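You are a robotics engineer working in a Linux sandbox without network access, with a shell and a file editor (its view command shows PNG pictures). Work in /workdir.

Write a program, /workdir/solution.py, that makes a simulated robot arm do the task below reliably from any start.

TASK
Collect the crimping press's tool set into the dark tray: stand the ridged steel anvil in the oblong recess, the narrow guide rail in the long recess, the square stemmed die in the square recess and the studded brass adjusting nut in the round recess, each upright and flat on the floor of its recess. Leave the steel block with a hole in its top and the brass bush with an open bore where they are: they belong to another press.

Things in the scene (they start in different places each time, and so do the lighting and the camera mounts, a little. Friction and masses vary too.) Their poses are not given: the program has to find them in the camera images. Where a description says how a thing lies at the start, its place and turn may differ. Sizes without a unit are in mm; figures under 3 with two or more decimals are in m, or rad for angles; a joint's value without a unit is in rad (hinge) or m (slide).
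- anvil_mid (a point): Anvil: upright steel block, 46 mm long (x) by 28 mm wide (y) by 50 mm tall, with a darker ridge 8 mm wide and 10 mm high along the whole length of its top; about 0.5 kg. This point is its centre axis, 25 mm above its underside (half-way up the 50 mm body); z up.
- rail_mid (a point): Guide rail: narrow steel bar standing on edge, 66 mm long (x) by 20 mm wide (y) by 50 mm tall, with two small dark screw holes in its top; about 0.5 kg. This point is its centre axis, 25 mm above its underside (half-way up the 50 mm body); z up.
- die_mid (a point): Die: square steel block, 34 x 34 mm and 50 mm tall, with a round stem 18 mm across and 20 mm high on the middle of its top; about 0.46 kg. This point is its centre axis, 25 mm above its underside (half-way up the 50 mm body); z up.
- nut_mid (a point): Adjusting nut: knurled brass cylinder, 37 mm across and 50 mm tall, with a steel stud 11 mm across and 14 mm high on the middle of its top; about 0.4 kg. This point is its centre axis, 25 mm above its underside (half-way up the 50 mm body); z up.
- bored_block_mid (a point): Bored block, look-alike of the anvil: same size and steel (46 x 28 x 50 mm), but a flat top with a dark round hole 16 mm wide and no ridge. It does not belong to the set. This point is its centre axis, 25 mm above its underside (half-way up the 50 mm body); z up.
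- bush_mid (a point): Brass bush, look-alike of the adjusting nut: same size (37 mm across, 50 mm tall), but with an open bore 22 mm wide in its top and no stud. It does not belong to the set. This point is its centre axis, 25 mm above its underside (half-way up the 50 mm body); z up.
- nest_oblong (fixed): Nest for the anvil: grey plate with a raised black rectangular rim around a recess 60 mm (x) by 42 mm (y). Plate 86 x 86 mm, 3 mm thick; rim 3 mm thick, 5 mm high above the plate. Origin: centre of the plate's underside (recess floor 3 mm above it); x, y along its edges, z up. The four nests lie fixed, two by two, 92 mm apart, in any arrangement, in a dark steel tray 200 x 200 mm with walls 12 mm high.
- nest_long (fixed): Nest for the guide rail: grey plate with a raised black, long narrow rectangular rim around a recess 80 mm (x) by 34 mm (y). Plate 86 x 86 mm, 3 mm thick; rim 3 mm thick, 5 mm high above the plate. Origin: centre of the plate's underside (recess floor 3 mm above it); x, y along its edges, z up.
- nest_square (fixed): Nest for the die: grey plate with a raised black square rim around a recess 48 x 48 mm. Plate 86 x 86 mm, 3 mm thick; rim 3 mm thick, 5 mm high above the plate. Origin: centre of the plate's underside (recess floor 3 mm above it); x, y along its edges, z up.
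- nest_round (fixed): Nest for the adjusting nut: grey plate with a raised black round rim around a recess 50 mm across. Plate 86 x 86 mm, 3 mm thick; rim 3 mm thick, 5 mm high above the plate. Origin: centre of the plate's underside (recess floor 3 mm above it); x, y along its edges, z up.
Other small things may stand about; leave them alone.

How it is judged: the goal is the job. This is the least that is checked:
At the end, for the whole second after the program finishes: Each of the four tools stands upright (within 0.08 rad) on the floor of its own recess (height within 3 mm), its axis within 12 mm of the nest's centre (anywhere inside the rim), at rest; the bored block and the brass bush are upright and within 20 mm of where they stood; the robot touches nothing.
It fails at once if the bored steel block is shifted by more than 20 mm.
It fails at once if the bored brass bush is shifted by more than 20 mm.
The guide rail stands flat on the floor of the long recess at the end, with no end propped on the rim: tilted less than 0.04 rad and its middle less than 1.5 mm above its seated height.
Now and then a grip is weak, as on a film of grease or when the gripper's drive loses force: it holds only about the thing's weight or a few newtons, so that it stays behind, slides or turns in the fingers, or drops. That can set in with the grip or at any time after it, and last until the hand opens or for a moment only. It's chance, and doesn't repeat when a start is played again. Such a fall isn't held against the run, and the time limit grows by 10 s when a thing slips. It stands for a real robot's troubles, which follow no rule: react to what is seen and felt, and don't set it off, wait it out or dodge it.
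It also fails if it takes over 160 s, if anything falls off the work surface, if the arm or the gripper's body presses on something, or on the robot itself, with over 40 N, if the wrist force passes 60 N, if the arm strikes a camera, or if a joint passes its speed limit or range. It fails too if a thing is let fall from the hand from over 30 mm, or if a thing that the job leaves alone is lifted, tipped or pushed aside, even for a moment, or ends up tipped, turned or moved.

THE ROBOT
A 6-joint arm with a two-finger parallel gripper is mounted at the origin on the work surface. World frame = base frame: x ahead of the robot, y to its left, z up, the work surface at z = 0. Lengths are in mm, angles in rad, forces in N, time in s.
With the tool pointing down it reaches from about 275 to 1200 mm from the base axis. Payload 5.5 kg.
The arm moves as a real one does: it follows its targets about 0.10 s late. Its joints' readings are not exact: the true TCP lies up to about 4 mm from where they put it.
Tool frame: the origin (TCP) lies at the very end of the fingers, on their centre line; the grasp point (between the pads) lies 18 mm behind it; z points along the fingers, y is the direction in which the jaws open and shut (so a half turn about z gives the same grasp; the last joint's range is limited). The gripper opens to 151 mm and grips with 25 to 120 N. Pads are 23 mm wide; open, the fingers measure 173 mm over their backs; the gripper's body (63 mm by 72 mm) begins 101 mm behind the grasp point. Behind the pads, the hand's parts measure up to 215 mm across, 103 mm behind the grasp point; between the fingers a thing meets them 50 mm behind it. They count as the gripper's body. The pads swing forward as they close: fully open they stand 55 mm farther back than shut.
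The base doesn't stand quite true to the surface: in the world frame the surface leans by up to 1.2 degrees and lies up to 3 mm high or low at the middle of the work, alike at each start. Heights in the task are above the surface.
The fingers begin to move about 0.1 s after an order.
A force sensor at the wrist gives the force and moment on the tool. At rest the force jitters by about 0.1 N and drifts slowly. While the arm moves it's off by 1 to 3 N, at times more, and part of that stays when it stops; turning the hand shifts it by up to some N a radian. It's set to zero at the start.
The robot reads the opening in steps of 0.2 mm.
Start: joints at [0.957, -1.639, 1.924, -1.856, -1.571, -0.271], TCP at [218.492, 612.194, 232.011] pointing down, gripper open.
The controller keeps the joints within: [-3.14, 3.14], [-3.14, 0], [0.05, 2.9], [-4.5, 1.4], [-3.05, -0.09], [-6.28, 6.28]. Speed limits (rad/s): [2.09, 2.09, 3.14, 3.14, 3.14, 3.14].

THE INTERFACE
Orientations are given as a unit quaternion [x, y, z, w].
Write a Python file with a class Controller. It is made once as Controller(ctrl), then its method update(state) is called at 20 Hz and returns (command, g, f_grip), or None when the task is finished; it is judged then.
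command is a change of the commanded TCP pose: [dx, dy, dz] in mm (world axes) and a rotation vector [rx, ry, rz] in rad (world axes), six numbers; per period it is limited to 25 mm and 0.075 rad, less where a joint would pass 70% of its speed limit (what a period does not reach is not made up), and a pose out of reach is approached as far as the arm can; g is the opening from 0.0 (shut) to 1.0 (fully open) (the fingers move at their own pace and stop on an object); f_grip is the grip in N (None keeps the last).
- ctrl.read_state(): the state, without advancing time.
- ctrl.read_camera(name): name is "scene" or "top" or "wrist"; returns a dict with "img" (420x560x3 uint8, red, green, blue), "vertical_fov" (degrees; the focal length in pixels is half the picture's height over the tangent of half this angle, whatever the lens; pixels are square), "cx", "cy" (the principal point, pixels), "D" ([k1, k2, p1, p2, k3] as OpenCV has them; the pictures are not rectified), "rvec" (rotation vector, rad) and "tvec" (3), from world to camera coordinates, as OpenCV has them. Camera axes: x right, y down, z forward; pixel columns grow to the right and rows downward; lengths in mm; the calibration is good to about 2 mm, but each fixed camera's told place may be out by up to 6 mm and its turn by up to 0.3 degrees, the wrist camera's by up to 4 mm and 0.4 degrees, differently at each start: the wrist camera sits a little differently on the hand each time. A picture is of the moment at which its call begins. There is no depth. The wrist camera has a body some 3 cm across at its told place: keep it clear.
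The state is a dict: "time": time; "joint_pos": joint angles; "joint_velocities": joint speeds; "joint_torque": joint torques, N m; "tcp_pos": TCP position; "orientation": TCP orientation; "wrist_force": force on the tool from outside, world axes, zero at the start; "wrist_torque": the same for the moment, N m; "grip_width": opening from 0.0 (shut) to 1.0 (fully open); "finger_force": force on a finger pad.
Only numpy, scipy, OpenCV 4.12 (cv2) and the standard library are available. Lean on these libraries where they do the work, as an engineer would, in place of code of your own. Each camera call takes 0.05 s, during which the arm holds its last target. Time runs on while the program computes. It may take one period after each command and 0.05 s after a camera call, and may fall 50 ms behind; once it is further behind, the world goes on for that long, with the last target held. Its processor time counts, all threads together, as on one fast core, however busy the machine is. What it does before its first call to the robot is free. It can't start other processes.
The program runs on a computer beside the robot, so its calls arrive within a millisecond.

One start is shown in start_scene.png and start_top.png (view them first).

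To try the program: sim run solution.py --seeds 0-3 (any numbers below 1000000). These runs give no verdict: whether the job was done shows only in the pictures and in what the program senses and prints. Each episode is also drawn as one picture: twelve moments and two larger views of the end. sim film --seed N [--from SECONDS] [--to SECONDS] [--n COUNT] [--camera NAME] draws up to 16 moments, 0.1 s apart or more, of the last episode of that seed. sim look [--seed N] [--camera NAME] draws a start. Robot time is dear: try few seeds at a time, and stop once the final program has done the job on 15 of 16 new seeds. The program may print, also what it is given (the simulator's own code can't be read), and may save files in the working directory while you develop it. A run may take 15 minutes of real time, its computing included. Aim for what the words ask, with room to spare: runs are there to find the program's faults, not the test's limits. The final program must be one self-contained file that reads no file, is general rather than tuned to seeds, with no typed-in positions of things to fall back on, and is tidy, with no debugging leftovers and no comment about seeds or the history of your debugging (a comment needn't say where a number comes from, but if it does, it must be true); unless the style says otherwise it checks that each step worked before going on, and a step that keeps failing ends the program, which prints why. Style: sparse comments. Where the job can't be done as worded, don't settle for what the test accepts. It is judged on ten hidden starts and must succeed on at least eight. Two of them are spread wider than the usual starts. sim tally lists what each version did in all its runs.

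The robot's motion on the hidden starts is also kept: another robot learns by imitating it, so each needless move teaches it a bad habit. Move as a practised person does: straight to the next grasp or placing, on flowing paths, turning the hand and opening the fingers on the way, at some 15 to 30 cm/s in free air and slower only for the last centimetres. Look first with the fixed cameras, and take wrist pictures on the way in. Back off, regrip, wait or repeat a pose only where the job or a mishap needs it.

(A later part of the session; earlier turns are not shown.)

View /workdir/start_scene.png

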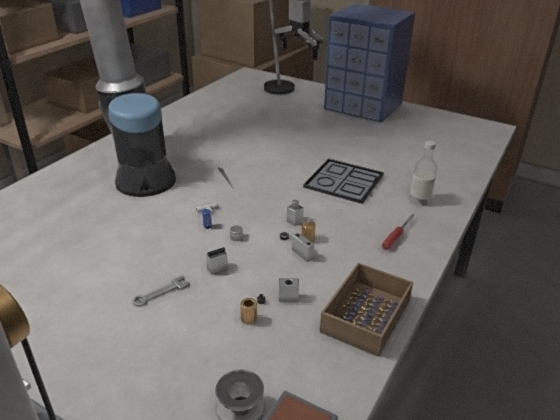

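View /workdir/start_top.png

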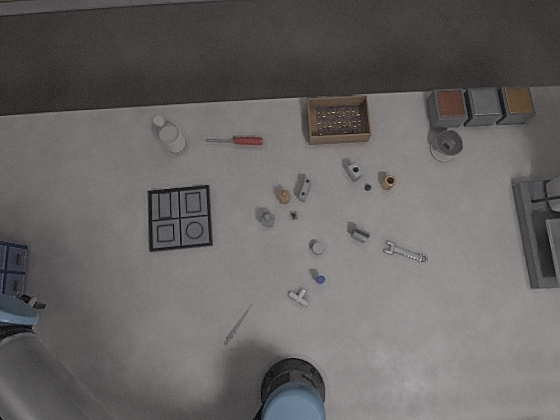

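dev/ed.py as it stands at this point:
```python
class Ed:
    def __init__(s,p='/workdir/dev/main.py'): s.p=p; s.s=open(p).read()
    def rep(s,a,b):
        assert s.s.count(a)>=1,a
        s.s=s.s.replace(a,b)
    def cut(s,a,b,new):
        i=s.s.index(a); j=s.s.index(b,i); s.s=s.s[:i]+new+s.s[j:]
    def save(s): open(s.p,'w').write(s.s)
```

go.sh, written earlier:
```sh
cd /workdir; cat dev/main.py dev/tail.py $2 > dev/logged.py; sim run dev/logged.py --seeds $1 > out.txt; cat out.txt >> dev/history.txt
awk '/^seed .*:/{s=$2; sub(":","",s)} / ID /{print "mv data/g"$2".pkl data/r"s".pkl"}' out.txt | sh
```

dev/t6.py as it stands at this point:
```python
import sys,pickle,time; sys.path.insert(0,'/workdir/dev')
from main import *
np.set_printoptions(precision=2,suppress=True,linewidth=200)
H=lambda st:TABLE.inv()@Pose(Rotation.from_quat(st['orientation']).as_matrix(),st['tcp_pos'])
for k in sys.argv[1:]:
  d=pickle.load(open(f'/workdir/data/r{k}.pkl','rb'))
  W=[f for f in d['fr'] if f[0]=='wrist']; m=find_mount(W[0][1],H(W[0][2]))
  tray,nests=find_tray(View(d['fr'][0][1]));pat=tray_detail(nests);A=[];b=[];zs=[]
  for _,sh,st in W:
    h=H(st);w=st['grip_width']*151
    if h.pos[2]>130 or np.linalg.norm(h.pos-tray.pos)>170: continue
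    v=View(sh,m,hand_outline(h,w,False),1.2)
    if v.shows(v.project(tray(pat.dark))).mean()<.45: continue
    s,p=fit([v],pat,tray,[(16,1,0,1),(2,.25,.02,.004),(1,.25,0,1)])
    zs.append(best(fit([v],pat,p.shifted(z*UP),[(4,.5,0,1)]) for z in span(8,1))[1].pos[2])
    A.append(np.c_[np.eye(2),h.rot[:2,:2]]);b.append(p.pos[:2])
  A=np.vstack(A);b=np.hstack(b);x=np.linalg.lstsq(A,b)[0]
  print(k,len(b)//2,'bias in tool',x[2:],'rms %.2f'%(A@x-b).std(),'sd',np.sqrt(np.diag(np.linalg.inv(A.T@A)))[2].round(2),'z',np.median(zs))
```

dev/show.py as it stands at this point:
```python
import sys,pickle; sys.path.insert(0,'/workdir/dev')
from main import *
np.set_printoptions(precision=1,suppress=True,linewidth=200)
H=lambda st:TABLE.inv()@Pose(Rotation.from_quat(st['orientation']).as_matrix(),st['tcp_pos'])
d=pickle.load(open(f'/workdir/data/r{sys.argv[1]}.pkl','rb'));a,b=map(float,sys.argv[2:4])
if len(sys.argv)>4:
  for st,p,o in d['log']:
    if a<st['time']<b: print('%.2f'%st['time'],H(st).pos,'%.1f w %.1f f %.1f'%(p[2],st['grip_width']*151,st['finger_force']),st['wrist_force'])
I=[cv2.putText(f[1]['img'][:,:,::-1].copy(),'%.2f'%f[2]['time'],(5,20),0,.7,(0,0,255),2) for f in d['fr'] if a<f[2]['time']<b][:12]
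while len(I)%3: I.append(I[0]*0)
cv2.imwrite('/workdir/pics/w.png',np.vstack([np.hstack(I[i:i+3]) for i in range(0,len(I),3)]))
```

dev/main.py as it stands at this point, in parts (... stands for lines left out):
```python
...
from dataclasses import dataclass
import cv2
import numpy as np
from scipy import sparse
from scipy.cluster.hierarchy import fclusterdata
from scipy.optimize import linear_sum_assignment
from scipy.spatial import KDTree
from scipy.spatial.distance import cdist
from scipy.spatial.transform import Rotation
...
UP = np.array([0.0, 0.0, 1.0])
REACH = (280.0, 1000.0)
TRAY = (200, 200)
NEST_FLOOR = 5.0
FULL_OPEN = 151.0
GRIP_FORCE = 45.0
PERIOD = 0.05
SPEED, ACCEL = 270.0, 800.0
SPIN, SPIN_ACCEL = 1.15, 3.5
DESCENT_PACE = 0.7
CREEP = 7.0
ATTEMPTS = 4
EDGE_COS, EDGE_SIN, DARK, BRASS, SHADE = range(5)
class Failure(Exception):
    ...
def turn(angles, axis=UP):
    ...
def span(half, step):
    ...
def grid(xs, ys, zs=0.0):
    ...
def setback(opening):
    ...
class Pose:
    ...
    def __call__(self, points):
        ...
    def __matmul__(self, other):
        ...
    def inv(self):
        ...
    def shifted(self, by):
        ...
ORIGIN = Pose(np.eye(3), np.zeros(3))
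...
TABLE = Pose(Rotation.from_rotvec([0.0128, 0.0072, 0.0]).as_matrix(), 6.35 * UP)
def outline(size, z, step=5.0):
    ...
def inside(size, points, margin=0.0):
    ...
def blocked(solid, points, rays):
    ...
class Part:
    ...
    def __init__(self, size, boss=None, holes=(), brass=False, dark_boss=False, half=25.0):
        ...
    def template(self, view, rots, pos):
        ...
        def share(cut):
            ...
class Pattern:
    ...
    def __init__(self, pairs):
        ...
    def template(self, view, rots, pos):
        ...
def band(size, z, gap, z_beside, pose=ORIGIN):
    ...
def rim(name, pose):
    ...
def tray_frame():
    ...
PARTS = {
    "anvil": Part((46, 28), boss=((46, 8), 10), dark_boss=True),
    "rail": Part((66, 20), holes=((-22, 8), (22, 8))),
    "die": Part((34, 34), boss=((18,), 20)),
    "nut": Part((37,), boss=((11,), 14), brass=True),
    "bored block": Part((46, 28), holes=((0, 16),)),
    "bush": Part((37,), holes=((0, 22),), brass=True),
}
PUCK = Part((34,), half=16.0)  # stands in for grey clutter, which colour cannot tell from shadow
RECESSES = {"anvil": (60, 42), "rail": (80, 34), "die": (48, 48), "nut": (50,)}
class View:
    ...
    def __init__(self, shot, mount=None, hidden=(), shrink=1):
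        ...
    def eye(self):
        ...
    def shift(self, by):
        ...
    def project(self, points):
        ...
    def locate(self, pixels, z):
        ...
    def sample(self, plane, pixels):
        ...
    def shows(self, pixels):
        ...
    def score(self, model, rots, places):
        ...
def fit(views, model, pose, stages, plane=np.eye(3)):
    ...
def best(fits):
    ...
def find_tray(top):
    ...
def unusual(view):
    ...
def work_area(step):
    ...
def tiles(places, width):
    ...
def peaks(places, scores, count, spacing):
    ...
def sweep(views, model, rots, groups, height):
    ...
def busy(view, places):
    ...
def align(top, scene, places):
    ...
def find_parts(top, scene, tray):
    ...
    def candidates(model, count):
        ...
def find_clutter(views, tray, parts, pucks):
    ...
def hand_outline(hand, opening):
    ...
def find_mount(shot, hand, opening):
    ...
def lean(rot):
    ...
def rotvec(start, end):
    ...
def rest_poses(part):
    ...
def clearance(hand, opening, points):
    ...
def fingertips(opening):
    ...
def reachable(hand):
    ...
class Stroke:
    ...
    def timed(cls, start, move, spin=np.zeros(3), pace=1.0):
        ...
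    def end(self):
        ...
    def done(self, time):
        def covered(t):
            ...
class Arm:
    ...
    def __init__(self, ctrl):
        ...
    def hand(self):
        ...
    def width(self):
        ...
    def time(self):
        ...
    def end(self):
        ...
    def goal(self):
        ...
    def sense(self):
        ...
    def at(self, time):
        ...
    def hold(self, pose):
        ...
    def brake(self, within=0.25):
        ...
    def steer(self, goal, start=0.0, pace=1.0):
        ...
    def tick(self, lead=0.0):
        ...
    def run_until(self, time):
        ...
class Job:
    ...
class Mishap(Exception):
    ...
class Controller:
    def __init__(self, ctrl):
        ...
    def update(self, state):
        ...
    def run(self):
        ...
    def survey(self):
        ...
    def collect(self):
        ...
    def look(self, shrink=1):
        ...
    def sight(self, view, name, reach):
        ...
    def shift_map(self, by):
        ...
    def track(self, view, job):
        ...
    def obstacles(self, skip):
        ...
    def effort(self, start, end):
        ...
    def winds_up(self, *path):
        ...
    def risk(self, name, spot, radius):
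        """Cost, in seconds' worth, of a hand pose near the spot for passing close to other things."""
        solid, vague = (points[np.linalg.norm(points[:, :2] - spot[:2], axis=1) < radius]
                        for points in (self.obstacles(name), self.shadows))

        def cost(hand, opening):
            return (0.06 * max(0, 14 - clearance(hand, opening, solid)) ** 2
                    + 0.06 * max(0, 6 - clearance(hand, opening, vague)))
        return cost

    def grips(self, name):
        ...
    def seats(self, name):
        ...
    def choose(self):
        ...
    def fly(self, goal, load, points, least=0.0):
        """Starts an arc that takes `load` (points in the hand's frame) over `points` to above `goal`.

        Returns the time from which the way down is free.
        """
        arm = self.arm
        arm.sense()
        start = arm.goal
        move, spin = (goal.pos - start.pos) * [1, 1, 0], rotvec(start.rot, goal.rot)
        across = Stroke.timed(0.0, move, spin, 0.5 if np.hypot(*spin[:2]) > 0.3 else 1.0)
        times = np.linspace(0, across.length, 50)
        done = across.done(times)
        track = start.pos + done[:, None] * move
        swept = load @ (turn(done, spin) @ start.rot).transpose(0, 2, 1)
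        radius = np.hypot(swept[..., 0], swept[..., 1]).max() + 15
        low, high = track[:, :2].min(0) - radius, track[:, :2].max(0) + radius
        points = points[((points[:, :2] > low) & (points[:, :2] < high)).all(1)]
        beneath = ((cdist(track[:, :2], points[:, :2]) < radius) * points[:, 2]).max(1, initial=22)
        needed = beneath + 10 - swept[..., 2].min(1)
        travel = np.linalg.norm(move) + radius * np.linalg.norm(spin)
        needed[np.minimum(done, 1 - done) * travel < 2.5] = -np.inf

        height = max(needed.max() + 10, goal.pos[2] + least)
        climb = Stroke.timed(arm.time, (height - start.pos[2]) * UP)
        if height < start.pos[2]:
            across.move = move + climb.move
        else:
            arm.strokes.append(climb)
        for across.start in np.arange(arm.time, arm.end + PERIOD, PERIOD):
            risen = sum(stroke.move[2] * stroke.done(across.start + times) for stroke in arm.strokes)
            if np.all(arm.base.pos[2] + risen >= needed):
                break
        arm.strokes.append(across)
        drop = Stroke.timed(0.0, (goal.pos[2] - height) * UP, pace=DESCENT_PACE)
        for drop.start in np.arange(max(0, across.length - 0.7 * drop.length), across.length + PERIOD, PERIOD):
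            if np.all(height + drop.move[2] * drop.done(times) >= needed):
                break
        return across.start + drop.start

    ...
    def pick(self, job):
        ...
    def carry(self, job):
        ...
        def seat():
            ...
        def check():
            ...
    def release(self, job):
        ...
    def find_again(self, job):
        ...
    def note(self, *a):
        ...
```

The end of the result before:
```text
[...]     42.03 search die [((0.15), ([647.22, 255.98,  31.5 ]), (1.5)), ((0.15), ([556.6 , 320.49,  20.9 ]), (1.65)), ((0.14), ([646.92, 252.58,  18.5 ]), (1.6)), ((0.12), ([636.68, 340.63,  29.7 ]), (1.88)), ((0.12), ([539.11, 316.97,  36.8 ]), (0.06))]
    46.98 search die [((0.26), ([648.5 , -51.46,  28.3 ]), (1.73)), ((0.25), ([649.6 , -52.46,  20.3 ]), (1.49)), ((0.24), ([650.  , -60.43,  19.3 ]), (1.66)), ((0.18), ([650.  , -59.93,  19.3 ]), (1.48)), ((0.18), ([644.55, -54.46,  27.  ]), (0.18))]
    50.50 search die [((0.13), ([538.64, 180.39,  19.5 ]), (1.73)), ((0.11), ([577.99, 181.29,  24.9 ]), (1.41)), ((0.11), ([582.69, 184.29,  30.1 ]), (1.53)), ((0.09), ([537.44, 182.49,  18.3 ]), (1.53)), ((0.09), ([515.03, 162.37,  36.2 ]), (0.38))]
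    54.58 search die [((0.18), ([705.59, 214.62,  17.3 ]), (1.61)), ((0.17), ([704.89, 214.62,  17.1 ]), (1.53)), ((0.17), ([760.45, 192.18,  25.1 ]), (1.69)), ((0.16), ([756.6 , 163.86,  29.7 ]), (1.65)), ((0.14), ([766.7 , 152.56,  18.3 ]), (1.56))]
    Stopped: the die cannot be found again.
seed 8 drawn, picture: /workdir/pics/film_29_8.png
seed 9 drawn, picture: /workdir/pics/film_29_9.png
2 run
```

```bash
cd /workdir; grep -E "^seed|tray|seated" out.txt | head -60; cat > dev/pick.py <<'E'
import sys,pickle,cv2,numpy as np
I=[];C={}
for a in sys.argv[1:]:
    k,t=a.split(':');d=C.setdefault(k,pickle.load(open(f'/workdir/data/r{k}.pkl','rb')))
    f=min(d['fr'],key=lambda f:abs(f[2]['time']-float(t)))
    I.append(cv2.putText(f[1]['img'][:,:,::-1].copy(),'%s %.2f'%(k,f[2]['time']),(5,20),0,.7,(0,0,255),2))
while len(I)%3: I.append(I[0]*0)
cv2.imwrite('/workdir/pics/w.png',np.vstack([np.hstack(I[i:i+3]) for i in range(0,len(I),3)]))
E
python3 dev/pick.py 8:44.05 8:44.5 8:65.95 8:66.4 8:85.3 8:94 9:22.85 9:23.3 9:26.5 9:38.4 9:39.2 9:39.35
```

View /workdir/pics/w.png

```text
seed 8: ran (95.77 s, 6.02 s of it while the program computed)
    20.77 tray 0.40 0.66 [-4.    2.75  0.  ] -8.00
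    21.02 tray 0.35 0.75 [-0.33  1.17  0.  ] 0.00
    22.23 tray 0.34 0.52 [-1.  0.  0.] 4.00
    22.68 seated 0.54 [ 5.34 -0.19  0.  ] [0. 0. 0.]
    22.68 tray 0.31 0.46 [0.25 0.   0.  ] 0.00
    42.81 tray 0.30 0.78 [1. 1. 0.] -8.00
    44.16 tray 0.18 0.41 [-1.25  5.25  0.  ] 8.00
    44.61 seated 0.39 [-0.72  6.58  0.  ] [ 0.    0.   -0.03]
    44.61 tray 0.15 0.43 [-2.5   7.25  0.  ] -4.00
    65.11 tray 0.12 0.42 [ 5.17 -3.83  0.  ] 4.00
    65.36 tray 0.16 0.46 [ 4.33 -3.33  0.  ] 4.00
    66.06 tray 0.11 0.37 [ 0.   -2.25  0.  ] -4.00
    66.51 seated 0.53 [ 1.2  -8.99  0.  ] [0.   0.   0.02]
    66.51 tray 0.22 0.38 [ 3.  -9.5  0. ] 8.00
    69.31 tray 0.38 0.40 [-2.25 -1.    0.  ] -8.00
    69.76 seated 0.63 [-0.48 -2.11  0.  ] [0. 0. 0.]
    69.76 tray 0.38 0.43 [0. 0. 0.] 0.00
    89.72 tray 0.39 0.64 [0.  0.5 0. ] 0.00
    90.17 seated 0.67 [-1.6 -1.   0. ] [0. 0. 0.]
    90.17 tray 0.40 0.67 [0. 0. 0.] 0.00
    92.42 tray 0.38 0.57 [ 1.75 -0.5   0.  ] 4.00
    93.67 tray 0.40 0.59 [-1.  -0.5  0. ] -4.00
    94.07 seated 0.72 [1.   0.63 0.  ] [0.   0.   0.02]
    94.07 tray 0.39 0.60 [0.5 0.  0. ] -4.00
    All four tools are seated.
seed 9: ran (56.74 s, 5.64 s of it while the program computed)
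    21.46 tray 0.34 0.55 [-1.5  5.   0. ] -8.00
    21.71 tray 0.29 0.61 [0.  0.5 0. ] -8.00
    22.96 tray 0.23 0.73 [-1.   -0.25  0.  ] 8.00
    23.41 seated 0.39 [10.14  0.19  0.  ] [0. 0. 0.]
    23.41 tray 0.21 0.75 [ 0.   -0.25  0.  ] 0.00
seed 8 drawn, picture: /workdir/pics/film_29_8.png
seed 9 drawn, picture: /workdir/pics/film_29_9.png
```

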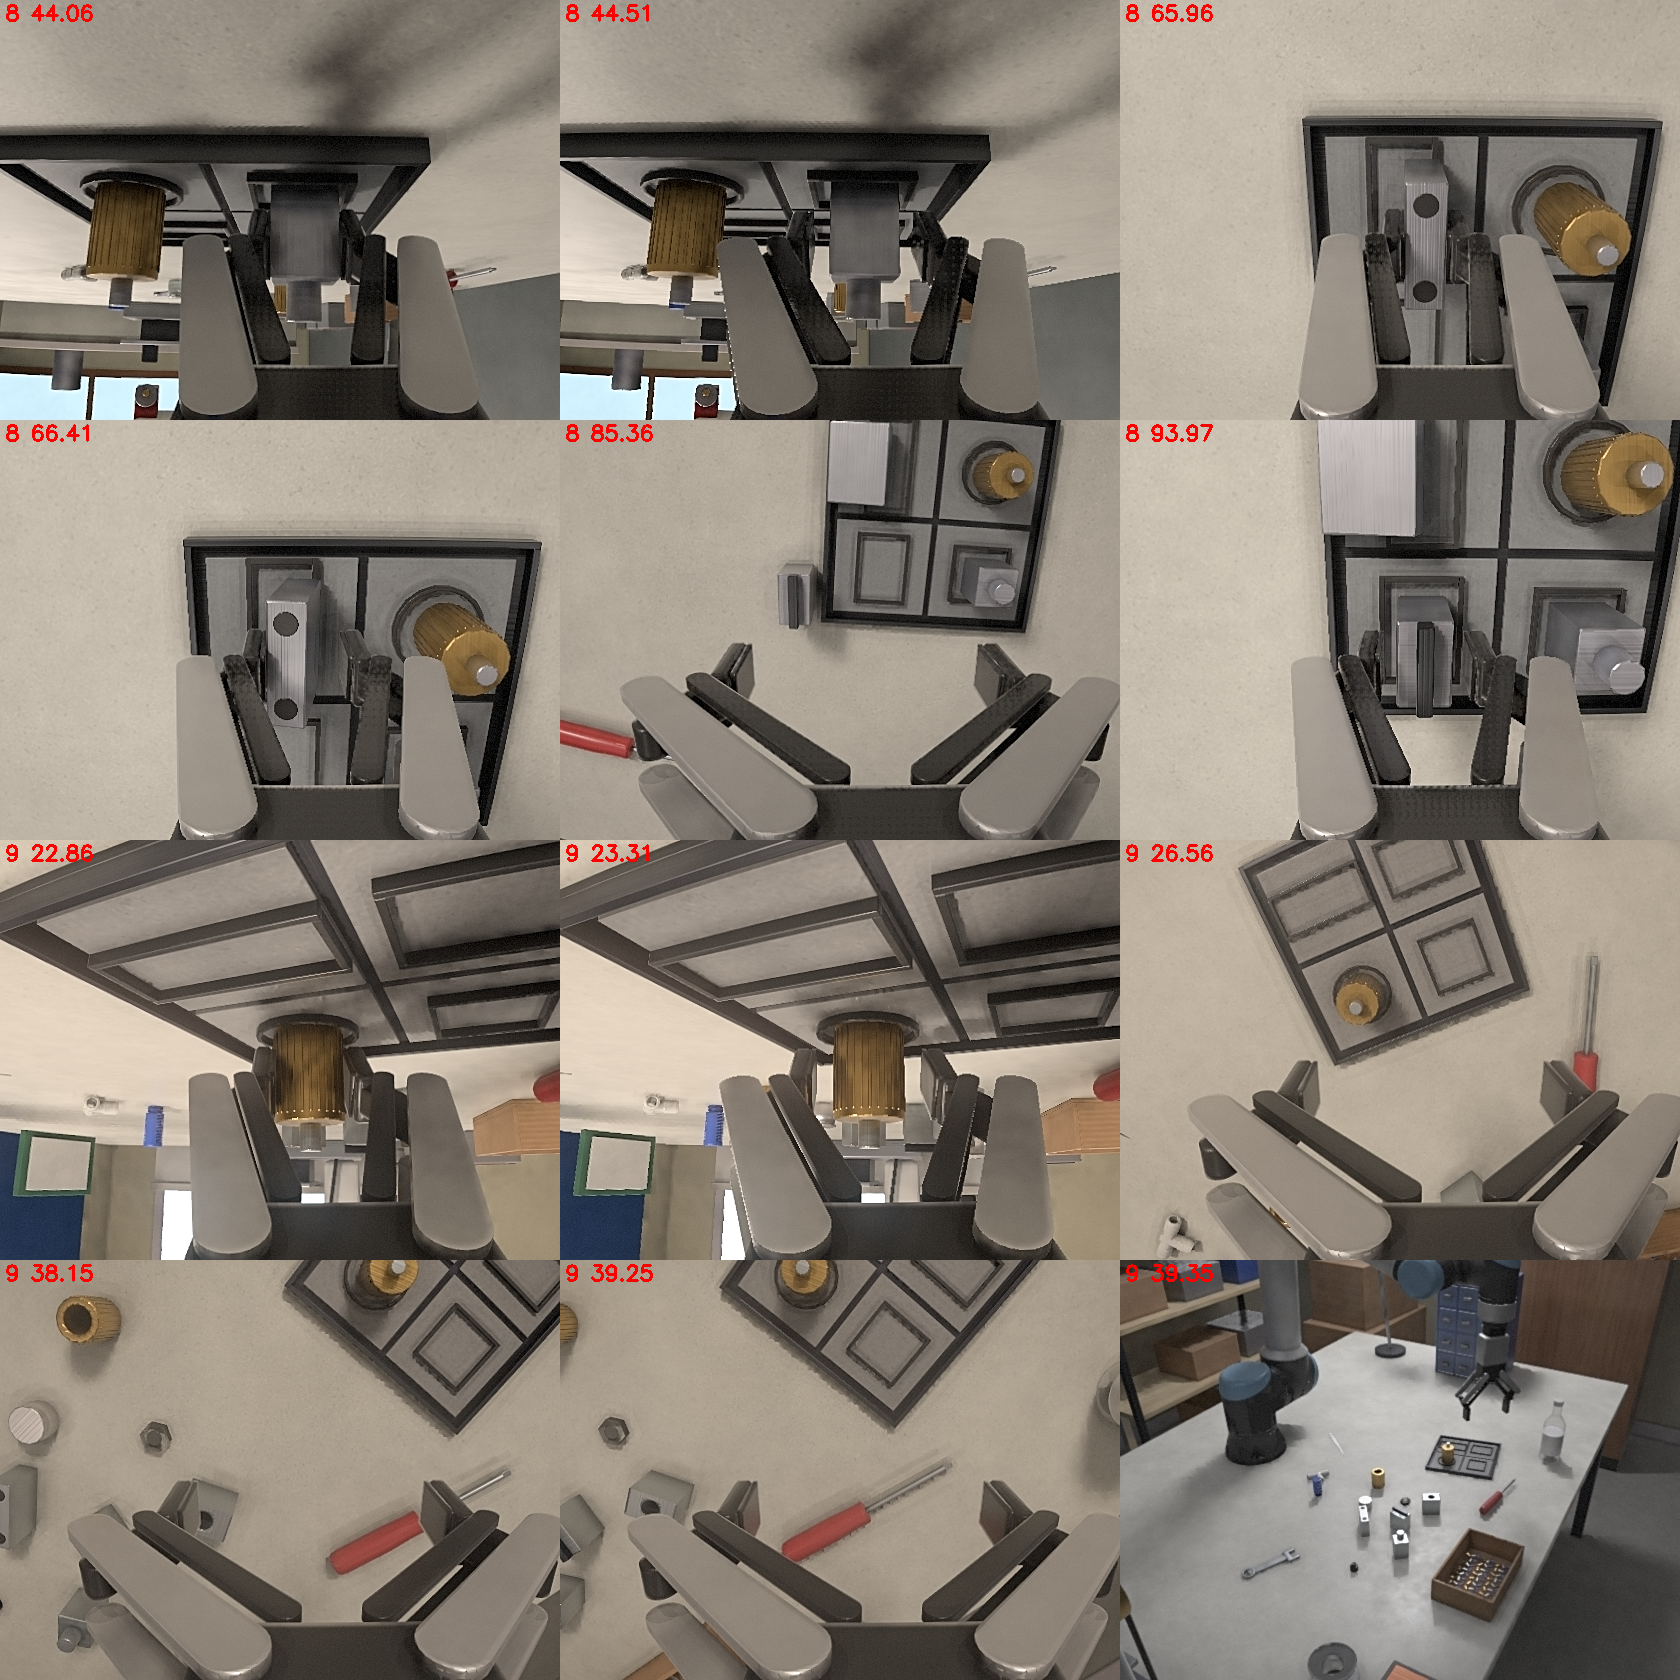

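```bash
cd /workdir; PYTHONPATH=dev python3 - <<'E'
from ed import Ed
e=Ed()
e.cut("    def hide(","    def discount",'''    def hide(self, shapes):
        self.clear = self.clear & (1 - cv2.dilate(self.silhouette(shapes), np.ones((3, 3))))

''')
e.rep("    def sight_tray(self, view):\n","    def sight_tray(self, view, reach=8):\n        view = copy.copy(view)\n")
e.rep("if shown < 0.25:","if shown < 0.25 or lean(-view.hand.rot) > 0.35:")
e.rep("[(8, 1, 0, 1), (1.5","[(reach, 1, 0, 1), (1.5"); e.rep("if score > 0.12:","if score > 0.16:")
e.rep("        self.sight_tray(view)\n        target","        self.sight_tray(view, 14)\n        self.in_doubt = True\n        target")
e.rep("        self.disturbed = {}\n","        self.disturbed = {}\n        self.in_doubt = False\n")
e.rep("0.5 if np.hypot(*spin[:2]) > 0.3","0.65 if np.hypot(*spin[:2]) > 0.3")
e.rep("                yield from self.find_again(job, origin)\n","""                yield from self.find_again(job, origin)
            if self.in_doubt and not self.waiting:
                self.in_doubt = False
                self.recheck(RECESSES, (yield from self.inspect(self.tray.pos)))
""")
e.cut("        yield from arm.run_until(arm.time + 0.1)\n        view = yield from self.look()\n        score, seen","    def seated",'''        yield from arm.run_until(arm.time + 0.1)
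        if lean(-arm.goal.rot) < 0.35:
            view = yield from self.look()
            score, seen = self.sight(view, name, 8)
            if score < 0.4:
                raise Mishap("is not seen where it was put")
            self.poses[name] = seen
            self.sight_tray(view)
            self.note("seated", score, ((self.tray @ job.seat).inv() @ seen).pos, rotvec((self.tray @ job.seat).rot, seen.rot))
        else:
            self.in_doubt = True
        if job.nested:
            if not self.seated(name):
                raise Mishap("is not inside its rim")
            self.waiting.remove(name)
        elif name in self.disturbed:
            self.disturbed[name] = []

''')
e.rep("        self.in_doubt = True\n        target","        self.in_doubt |= error > 3\n        target")
e.cut("        level = Rotation.align_vectors(-UP, arm.goal.rot[:, 2])[0].as_matrix() @ arm.goal.rot\n        for offset","        scene = View(self.ctrl",'''        around = [spot + offset for offset in ((0, 190, 0), (0, -190, 0), (-170, 0, 0), (170, 0, 0))]
        for place in [spot, origin.pos] + around + [spot]:
            views = yield from self.inspect(place)
            if self.relocate(name, views, place):
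                break
        else:
            raise Failure(f"the {name} cannot be found again")
        near = [other for other, pose in self.poses.items()
                if other != name and np.linalg.norm(pose.pos - self.poses[name].pos) < 90]
        self.recheck([other for other in near if other in RECESSES], views)
        self.in_doubt |= inside(TRAY, self.tray.inv()(spot[None]), 30)[0]

    def recheck(self, names, views):
        """Updates the poses of tools that may have been knocked, and so the list of those to do."""
        for name in names:
            part = PARTS[name]
            score, pose = fit(views[:2], part, self.poses[name], [(10, 1, 0.2, 0.07), (2, 0.5, 0.04, 0.02)])
            self.note("recheck", name, score, pose.pos - self.poses[name].pos)
            if score > 0.42:
                self.poses[name] = pose
            elif not self.relocate(name, views, self.poses[name].pos):
                raise Failure(f"the {name} is no longer in view")
        self.waiting = [name for name in RECESSES if not self.seated(name)]

    def inspect(self, place):
        """Two wrist pictures from above a place, and one from the scene camera."""
        arm, views = self.arm, []
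        level = Rotation.align_vectors(-UP, arm.goal.rot[:, 2])[0].as_matrix() @ arm.goal.rot
        stops = [place * [1, 1, 0] + level @ [-20, side, -180] for side in (-50, 50)]
        for stop in sorted(stops, key=lambda stop: np.linalg.norm(stop - arm.goal.pos)):
            stop[:2] *= max(1, (REACH[0] + 20) / np.hypot(*stop[:2]))
            beside = self.tall[np.linalg.norm(self.tall[:, :2] - stop[:2], axis=1) < 115]
            goal = Pose(level, np.r_[stop[:2], beside[:, 2].max(initial=stop[2])])
            points = np.vstack([self.obstacles(None), self.tall])
            arm.steer(goal, self.fly(goal, fingertips(FULL_OPEN), points))
            yield from arm.run_until(arm.end - 0.4)
            arm.opening = 110.0
            yield from arm.run_until(arm.end)
            views.append((yield from self.look()))
            self.sight_tray(views[-1], 14)
''')
e.rep("0.33:\n            self.poses[name], self.dist","0.29:\n            self.poses[name], self.dist"); e.rep("return score > 0.33","return score > 0.29")
e.rep("                fits.append((score - 0.01 * lean(pose.rot), pose))","                taken = cdist([pose.pos], others).min() < 20\n                fits.append((score - 0.01 * lean(pose.rot) - taken, pose))")
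e.rep("carve(unusual, 50)","carve(unusual, 280)")
e.rep("        self.clutter, self.shadows = find_clutter(top, scene, self.tray, self.poses, pucks)\n","        self.clutter, vague = find_clutter(top, scene, self.tray, self.poses, pucks)\n        self.shadows, self.tall = vague[vague[:, 2] < 50], vague[vague[:, 2] > 100][::3]\n")
e.rep("for points in (self.obstacles(name), self.shadows))","for points in (self.obstacles(name), np.vstack([self.shadows, self.tall])))")
e.save()
E
sh dev/go.sh 12-19; grep -vE " (tray|closed|held) " out.txt | sed 's/np.float64//g;s/array//g'
```

```text
seed 12: ran (36.34 s, 1.59 s of it while the program computed)
  peaks (forces smoothed over 0.04 s; joint_speed as a share of its limit): {'wrist_N': 11.4, 'joint_speed': 0.42}
  printed:
    1.94 plan nut 3.53 37 57 [  0.     0.   -10.19] 20.84
    5.29 sight nut 0.70 0.81 59.99 [ 3.86 -3.86  0.  ] 0.00
    9.09 landed 0.08 0.00 1.00 0.23
    9.54 seated 0.69 [ 0.61 -0.96  0.  ] [0. 0. 0.]
    9.69 plan die 2.73 34 54 [ 0.    0.   -9.84] 21.84
    11.89 sight die 0.55 0.87 24.51 [ 0.   -1.38  0.  ] -0.02
    16.34 landed -0.33 0.04 6.24 0.27
    16.79 seated 0.59 [-0.48 -0.13  0.  ] [ 0.    0.   -0.02]
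    16.89 plan anvil 3.61 28 48 [ 0.    0.   -9.25] 35.57
    19.64 sight anvil 0.64 0.91 37.72 [ 3.5  -5.88  0.  ] -0.05
    24.29 landed -0.03 -0.12 7.57 0.23
    24.74 seated 0.64 [0.26 0.33 0.  ] [ 0.    0.   -0.02]
    24.79 plan rail 5.57 66 86 [  0.     0.   -15.19] 11.37
    28.14 sight rail 0.67 0.81 40.36 [ 0.62 -3.88  0.  ] -0.02
    30.5 s: the rail is not sitting right in the fingers.
    30.89 track 1.00 0.58 0.80 5.75 0.00
    34.04 landed -1.75 -0.14 9.12 0.78
    34.19 miss [ 0.92 -0.32 -1.93] [ 0. -0. -0.]
    34.64 seated 0.74 [-0.48 -0.13  0.  ] [ 0.    0.   -0.02]
    All four tools are seated.
    ID 352838
seed 13: ran (25.49 s, 1.34 s of it while the program computed)
  peaks (forces smoothed over 0.04 s; joint_speed as a share of its limit): {'wrist_N': 10.88, 'joint_speed': 0.57}
  printed:
    1.69 plan rail 2.84 20 40 [ 0.    0.   -8.63] 69.00
    4.04 sight rail 0.70 0.96 20.29 [-0.67 -2.4   0.  ] -0.05
    7.04 landed 0.03 0.00 8.14 0.26
    7.49 seated 0.76 [ 1.08 -0.3   0.  ] [0. 0. 0.]
    7.64 plan anvil 1.92 28 48 [ 0.    0.   -9.25] 27.79
    8.59 sight anvil 0.60 0.74 35.02 [-0.54 -0.21  0.  ] -0.05
    11.99 landed 0.09 0.01 6.47 0.23
    12.44 seated 0.69 [ 0.26 -1.31  0.  ] [0. 0. 0.]
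    12.54 plan die 2.12 34 54 [ 0.    0.   -9.84] 24.82
    14.09 sight die 0.56 1.00 35.08 [-2.58 -3.29  0.  ] -0.11
    17.49 landed 0.11 0.06 7.46 0.24
    17.94 seated 0.57 [-0.56 -2.98  0.  ] [0.   0.   0.01]
    17.99 plan nut 2.15 37 57 [  0.     0.   -10.19] 46.30
    19.59 sight nut 0.57 0.81 35.78 [-2.12 -2.12  0.  ] 0.00
    23.29 landed -0.02 0.11 8.47 0.26
    23.74 seated 0.77 [ 1.08 -0.3   0.  ] [0. 0. 0.]
    All four tools are seated.
    ID 95268
seed 14: ran (29.78 s, 1.53 s of it while the program computed)
  peaks (forces smoothed over 0.04 s; joint_speed as a share of its limit): {'wrist_N': 10.4, 'joint_speed': 0.38}
  printed:
    1.88 plan nut 3.40 37 57 [  0.     0.   -10.19] 32.36
    4.63 sight nut 0.57 0.93 83.15 [  7.18 -10.04   0.  ] 0.00
    8.28 landed -0.03 0.00 8.47 0.26
    8.73 seated 0.77 [1.82 0.2  0.  ] [0. 0. 0.]
    8.88 plan die 2.16 34 54 [ 0.    0.   -9.84] 19.23
    10.88 sight die 0.55 0.76 22.70 [-2.08  5.67  0.  ] 0.03
    14.18 landed -0.04 -0.01 4.68 0.24
    14.63 seated 0.69 [ 0.91 -1.38  0.  ] [0. 0. 0.]
    14.73 plan anvil 2.75 28 48 [ 0.    0.   -9.25] 57.57
    16.33 sight anvil 0.69 0.80 38.50 [0.67 0.54 0.  ] -0.02
    20.58 landed 0.09 -0.03 6.12 0.24
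    21.03 seated 0.69 [-1.35  1.95  0.  ] [0. 0. 0.]
    21.08 plan rail 3.08 66 86 [  0.     0.   -15.19] 34.57
    22.38 sight rail 0.68 0.89 38.77 [0.   4.12 0.  ] 0.03
    25.4 s: the rail is not sitting right in the fingers.
    25.73 track 1.00 0.44 0.72 5.75 0.00
    27.48 landed -2.03 0.01 3.95 0.78
    27.63 miss [ 0.04  0.24 -2.1 ] [-0. -0.  0.]
    28.08 seated 0.78 [-0.59  0.95  0.  ] [ 0.    0.   -0.02]
    All four tools are seated.
    ID 162659
seed 15: ran (31.73 s, 1.23 s of it while the program computed)
  peaks (forces smoothed over 0.04 s; joint_speed as a share of its limit): {'wrist_N': 10.46, 'joint_speed': 0.43}
  printed:
    1.58 plan rail 2.89 20 40 [ 0.    0.   -8.63] 69.00
    3.68 sight rail 0.66 0.86 90.14 [ 4.39 -5.39  0.  ] 0.06
    7.08 landed -0.16 0.00 8.67 0.26
    7.53 seated 0.75 [-1.18  2.25  0.  ] [0.   0.   0.01]
    7.68 plan nut 2.49 37 57 [  0.     0.   -10.19] 48.42
    9.73 sight nut 0.63 0.86 35.05 [-2.04 -2.08  0.  ] 0.00
    14.43 landed 0.08 -0.08 7.73 0.24
    14.88 seated 0.75 [ 0.75 -0.02  0.  ] [0. 0. 0.]
    14.98 plan die 3.10 34 54 [ 0.    0.   -9.84] 69.00
    17.53 sight die 0.31 0.80 31.24 [-2.21 -0.71  0.  ] -0.08
    17.68 sight die 0.50 1.00 16.03 [-1.88 -0.75  0.  ] -0.13
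    21.53 landed 0.09 -0.04 8.63 0.25
    21.98 seated 0.66 [0.85 2.59 0.  ] [0.   0.   0.03]
    22.03 plan anvil 4.31 46 66 [  0.     0.   -11.41] 29.71
    24.88 sight anvil 0.58 0.81 33.85 [-1.62 -0.62  0.  ] 0.02
    29.53 landed 0.27 0.00 6.01 0.21
    29.98 seated 0.68 [ 0.12 -0.31  0.  ] [ 0.    0.   -0.02]
    All four tools are seated.
    ID 23226
seed 16: ran (34.86 s, 3.36 s of it while the program computed)
  peaks (forces smoothed over 0.04 s; joint_speed as a share of its limit): {'wrist_N': 9.83, 'joint_speed': 0.37}
  printed:
    3.71 plan nut 3.30 37 57 [  0.     0.   -10.19] 13.48
    7.06 sight nut 0.70 0.84 28.77 [6.71 3.36 0.  ] 0.00
    10.56 landed 0.16 0.00 6.20 0.22
    11.01 seated 0.74 [ 1.83 -0.52  0.  ] [0. 0. 0.]
    11.16 plan die 2.55 34 54 [ 0.    0.   -9.84] 58.16
    13.76 sight die 0.67 0.91 31.46 [ 2.5  -0.75  0.  ] 0.02
    18.61 landed -0.30 0.08 8.49 0.28
    19.06 seated 0.64 [ 0.7  -1.42  0.  ] [0.   0.   0.02]
    19.16 plan anvil 3.23 46 66 [  0.     0.   -11.41] 20.10
    21.16 sight anvil 0.70 0.83 37.10 [ 2.21 -2.58  0.  ] -0.11
    25.06 landed -0.04 -0.07 4.68 0.23
    25.51 seated 0.71 [-0.43 -0.56  0.  ] [0. 0. 0.]
    25.56 plan rail 3.39 66 86 [  0.     0.   -15.19] 15.86
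    27.96 sight rail 0.77 0.86 39.59 [1.38 0.   0.  ] 0.00
    29.2 s: the rail is not sitting right in the fingers.
    29.51 track 1.00 0.02 0.74 22.00 0.00
    32.66 landed 0.78 -0.09 2.60 0.53
    32.81 miss [0.99 0.07 0.51] [ 0. -0.  0.]
    33.26 seated 0.73 [-0.6  -0.46  0.  ] [0. 0. 0.]
    All four tools are seated.
    ID 417422
seed 17: ran (25.45 s, 0.6 s of it while the program computed)
  peaks (forces smoothed over 0.04 s; joint_speed as a share of its limit): {'wrist_N': 9.66, 'joint_speed': 0.35}
  printed:
    0.95 plan nut 2.73 37 57 [  0.     0.   -10.19] 28.08
    3.35 sight nut 0.41 0.87 29.71 [10.29 -6.43  0.  ] 0.00
    3.50 sight nut 0.65 1.00 10.99 [10.57 -6.46  0.  ] 0.00
    6.20 landed 0.05 0.00 7.61 0.25
    6.65 seated 0.75 [ 0.33 -0.72  0.  ] [0. 0. 0.]
    6.80 plan rail 1.94 20 40 [ 0.    0.   -8.63] 48.63
    8.15 sight rail 0.73 0.96 28.83 [-2.   -2.75  0.  ] -0.02
    11.20 landed 0.15 0.02 -0.43 0.22
    11.65 seated 0.76 [-0.12  0.29  0.  ] [ 0.  0. -0.]
    11.75 plan anvil 1.98 28 48 [ 0.    0.   -9.25] 68.20
    13.15 sight anvil 0.62 1.00 25.72 [-0.62 -0.5   0.  ] 0.11
    16.05 landed -0.08 0.10 5.15 0.25
    16.50 seated 0.66 [-0.29 -0.7   0.  ] [ 0.    0.   -0.01]
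    16.55 plan die 2.56 34 54 [ 0.    0.   -9.84] 69.00
    18.40 sight die 0.67 1.00 35.10 [-2.75 -1.38  0.  ] 0.09
    23.20 landed 0.08 0.06 7.42 0.24
    23.65 seated 0.64 [-0.33 -1.55  0.  ] [0. 0. 0.]
    All four tools are seated.
    ID 122183
seed 18: ran (32.59 s, 1.94 s of it while the program computed)
  peaks (forces smoothed over 0.04 s; joint_speed as a share of its limit): {'wrist_N': 10.88, 'joint_speed': 0.47}
  printed:
    2.29 plan nut 3.19 37 57 [  0.     0.   -10.19] 36.05
    5.59 sight nut 0.65 0.95 30.57 [ 5.68 -4.89  0.  ] 0.00
    6.8 s: the nut is not sitting right in the fingers.
    7.14 track 1.00 0.24 0.71 11.25 0.00
    9.34 track 0.71 0.57 0.60 12.25 0.00
    10.29 landed -1.07 0.00 8.94 0.72
    10.44 miss [ 2.46  0.73 -1.15] [ 0.   -0.    0.02]
    10.89 seated 0.71 [1.62 0.21 0.  ] [0.   0.   0.01]
    11.04 plan die 2.34 34 54 [ 0.    0.   -9.84] 26.59
    12.89 sight die 0.50 0.95 35.16 [-1.38 -1.38  0.  ] -0.06
    16.14 track 0.63 0.48 0.48 1.50 0.00
    16.64 landed 0.02 0.00 6.94 0.23
    17.09 seated 0.58 [-0.39  1.18  0.  ] [0. 0. 0.]
    17.19 plan anvil 2.63 28 48 [ 0.    0.   -9.25] 41.94
    19.04 sight anvil 0.69 0.79 38.37 [-7.25 -1.62  0.  ] -0.08
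    23.09 landed 0.08 0.01 7.04 0.24
    23.54 seated 0.73 [-0.19  1.    0.  ] [ 0.    0.   -0.03]
    23.59 plan rail 3.23 20 40 [ 0.    0.   -8.63] 34.78
    25.74 sight rail 0.53 0.89 38.18 [-5.   -2.12  0.  ] 0.00
    30.44 landed 0.12 0.05 8.19 0.22
    30.89 seated 0.74 [-0.08  1.82  0.  ] [ 0.  0. -0.]
    All four tools are seated.
    ID 24251
seed 19: ran (29.65 s, 1.7 s of it while the program computed)
  peaks (forces smoothed over 0.04 s; joint_speed as a share of its limit): {'wrist_N': 9.52, 'joint_speed': 0.38}
  printed:
    2.00 plan nut 3.26 37 57 [  0.     0.   -10.19] 40.26
    5.35 sight nut 0.66 0.84 28.98 [ 1.54 -8.25  0.  ] 0.00
    9.20 landed -0.15 0.00 7.72 0.25
    9.65 seated 0.76 [-0.08  4.67  0.  ] [0. 0. 0.]
    9.80 plan die 2.51 34 54 [ 0.    0.   -9.84] 20.40
    12.10 sight die 0.49 0.75 35.11 [-1.38 -1.38  0.  ] -0.08
    16.15 landed 0.15 -0.07 5.90 0.21
    16.60 seated 0.72 [ 0.5  -0.88  0.  ] [ 0.    0.   -0.02]
    16.70 plan anvil 2.05 28 48 [ 0.    0.   -9.25] 62.76
    18.15 sight anvil 0.45 0.89 22.36 [1.88 1.   0.  ] -0.06
    21.40 landed -0.03 0.00 6.68 0.24
    21.85 seated 0.69 [-0.4   2.52  0.  ] [0. 0. 0.]
    21.90 plan rail 3.14 66 86 [  0.     0.   -15.19] 19.88
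    23.50 sight rail 0.47 0.93 38.01 [-2.75 -4.    0.  ] 0.03
    27.45 landed 0.12 -0.01 5.03 0.22
    27.90 seated 0.78 [ 0.01 -1.42  0.  ] [ 0.    0.   -0.02]
    All four tools are seated.
    ID 61647
seed 12 drawn, picture: /workdir/pics/film_37_12.png
seed 13 drawn, picture: /workdir/pics/film_37_13.png
seed 14 drawn, picture: /workdir/pics/film_37_14.png
seed 15 drawn, picture: /workdir/pics/film_37_15.png
seed 16 drawn, picture: /workdir/pics/film_37_16.png
seed 17 drawn, picture: /workdir/pics/film_37_17.png
seed 18 drawn, picture: /workdir/pics/film_37_18.png
seed 19 drawn, picture: /workdir/pics/film_37_19.png
8 run
```

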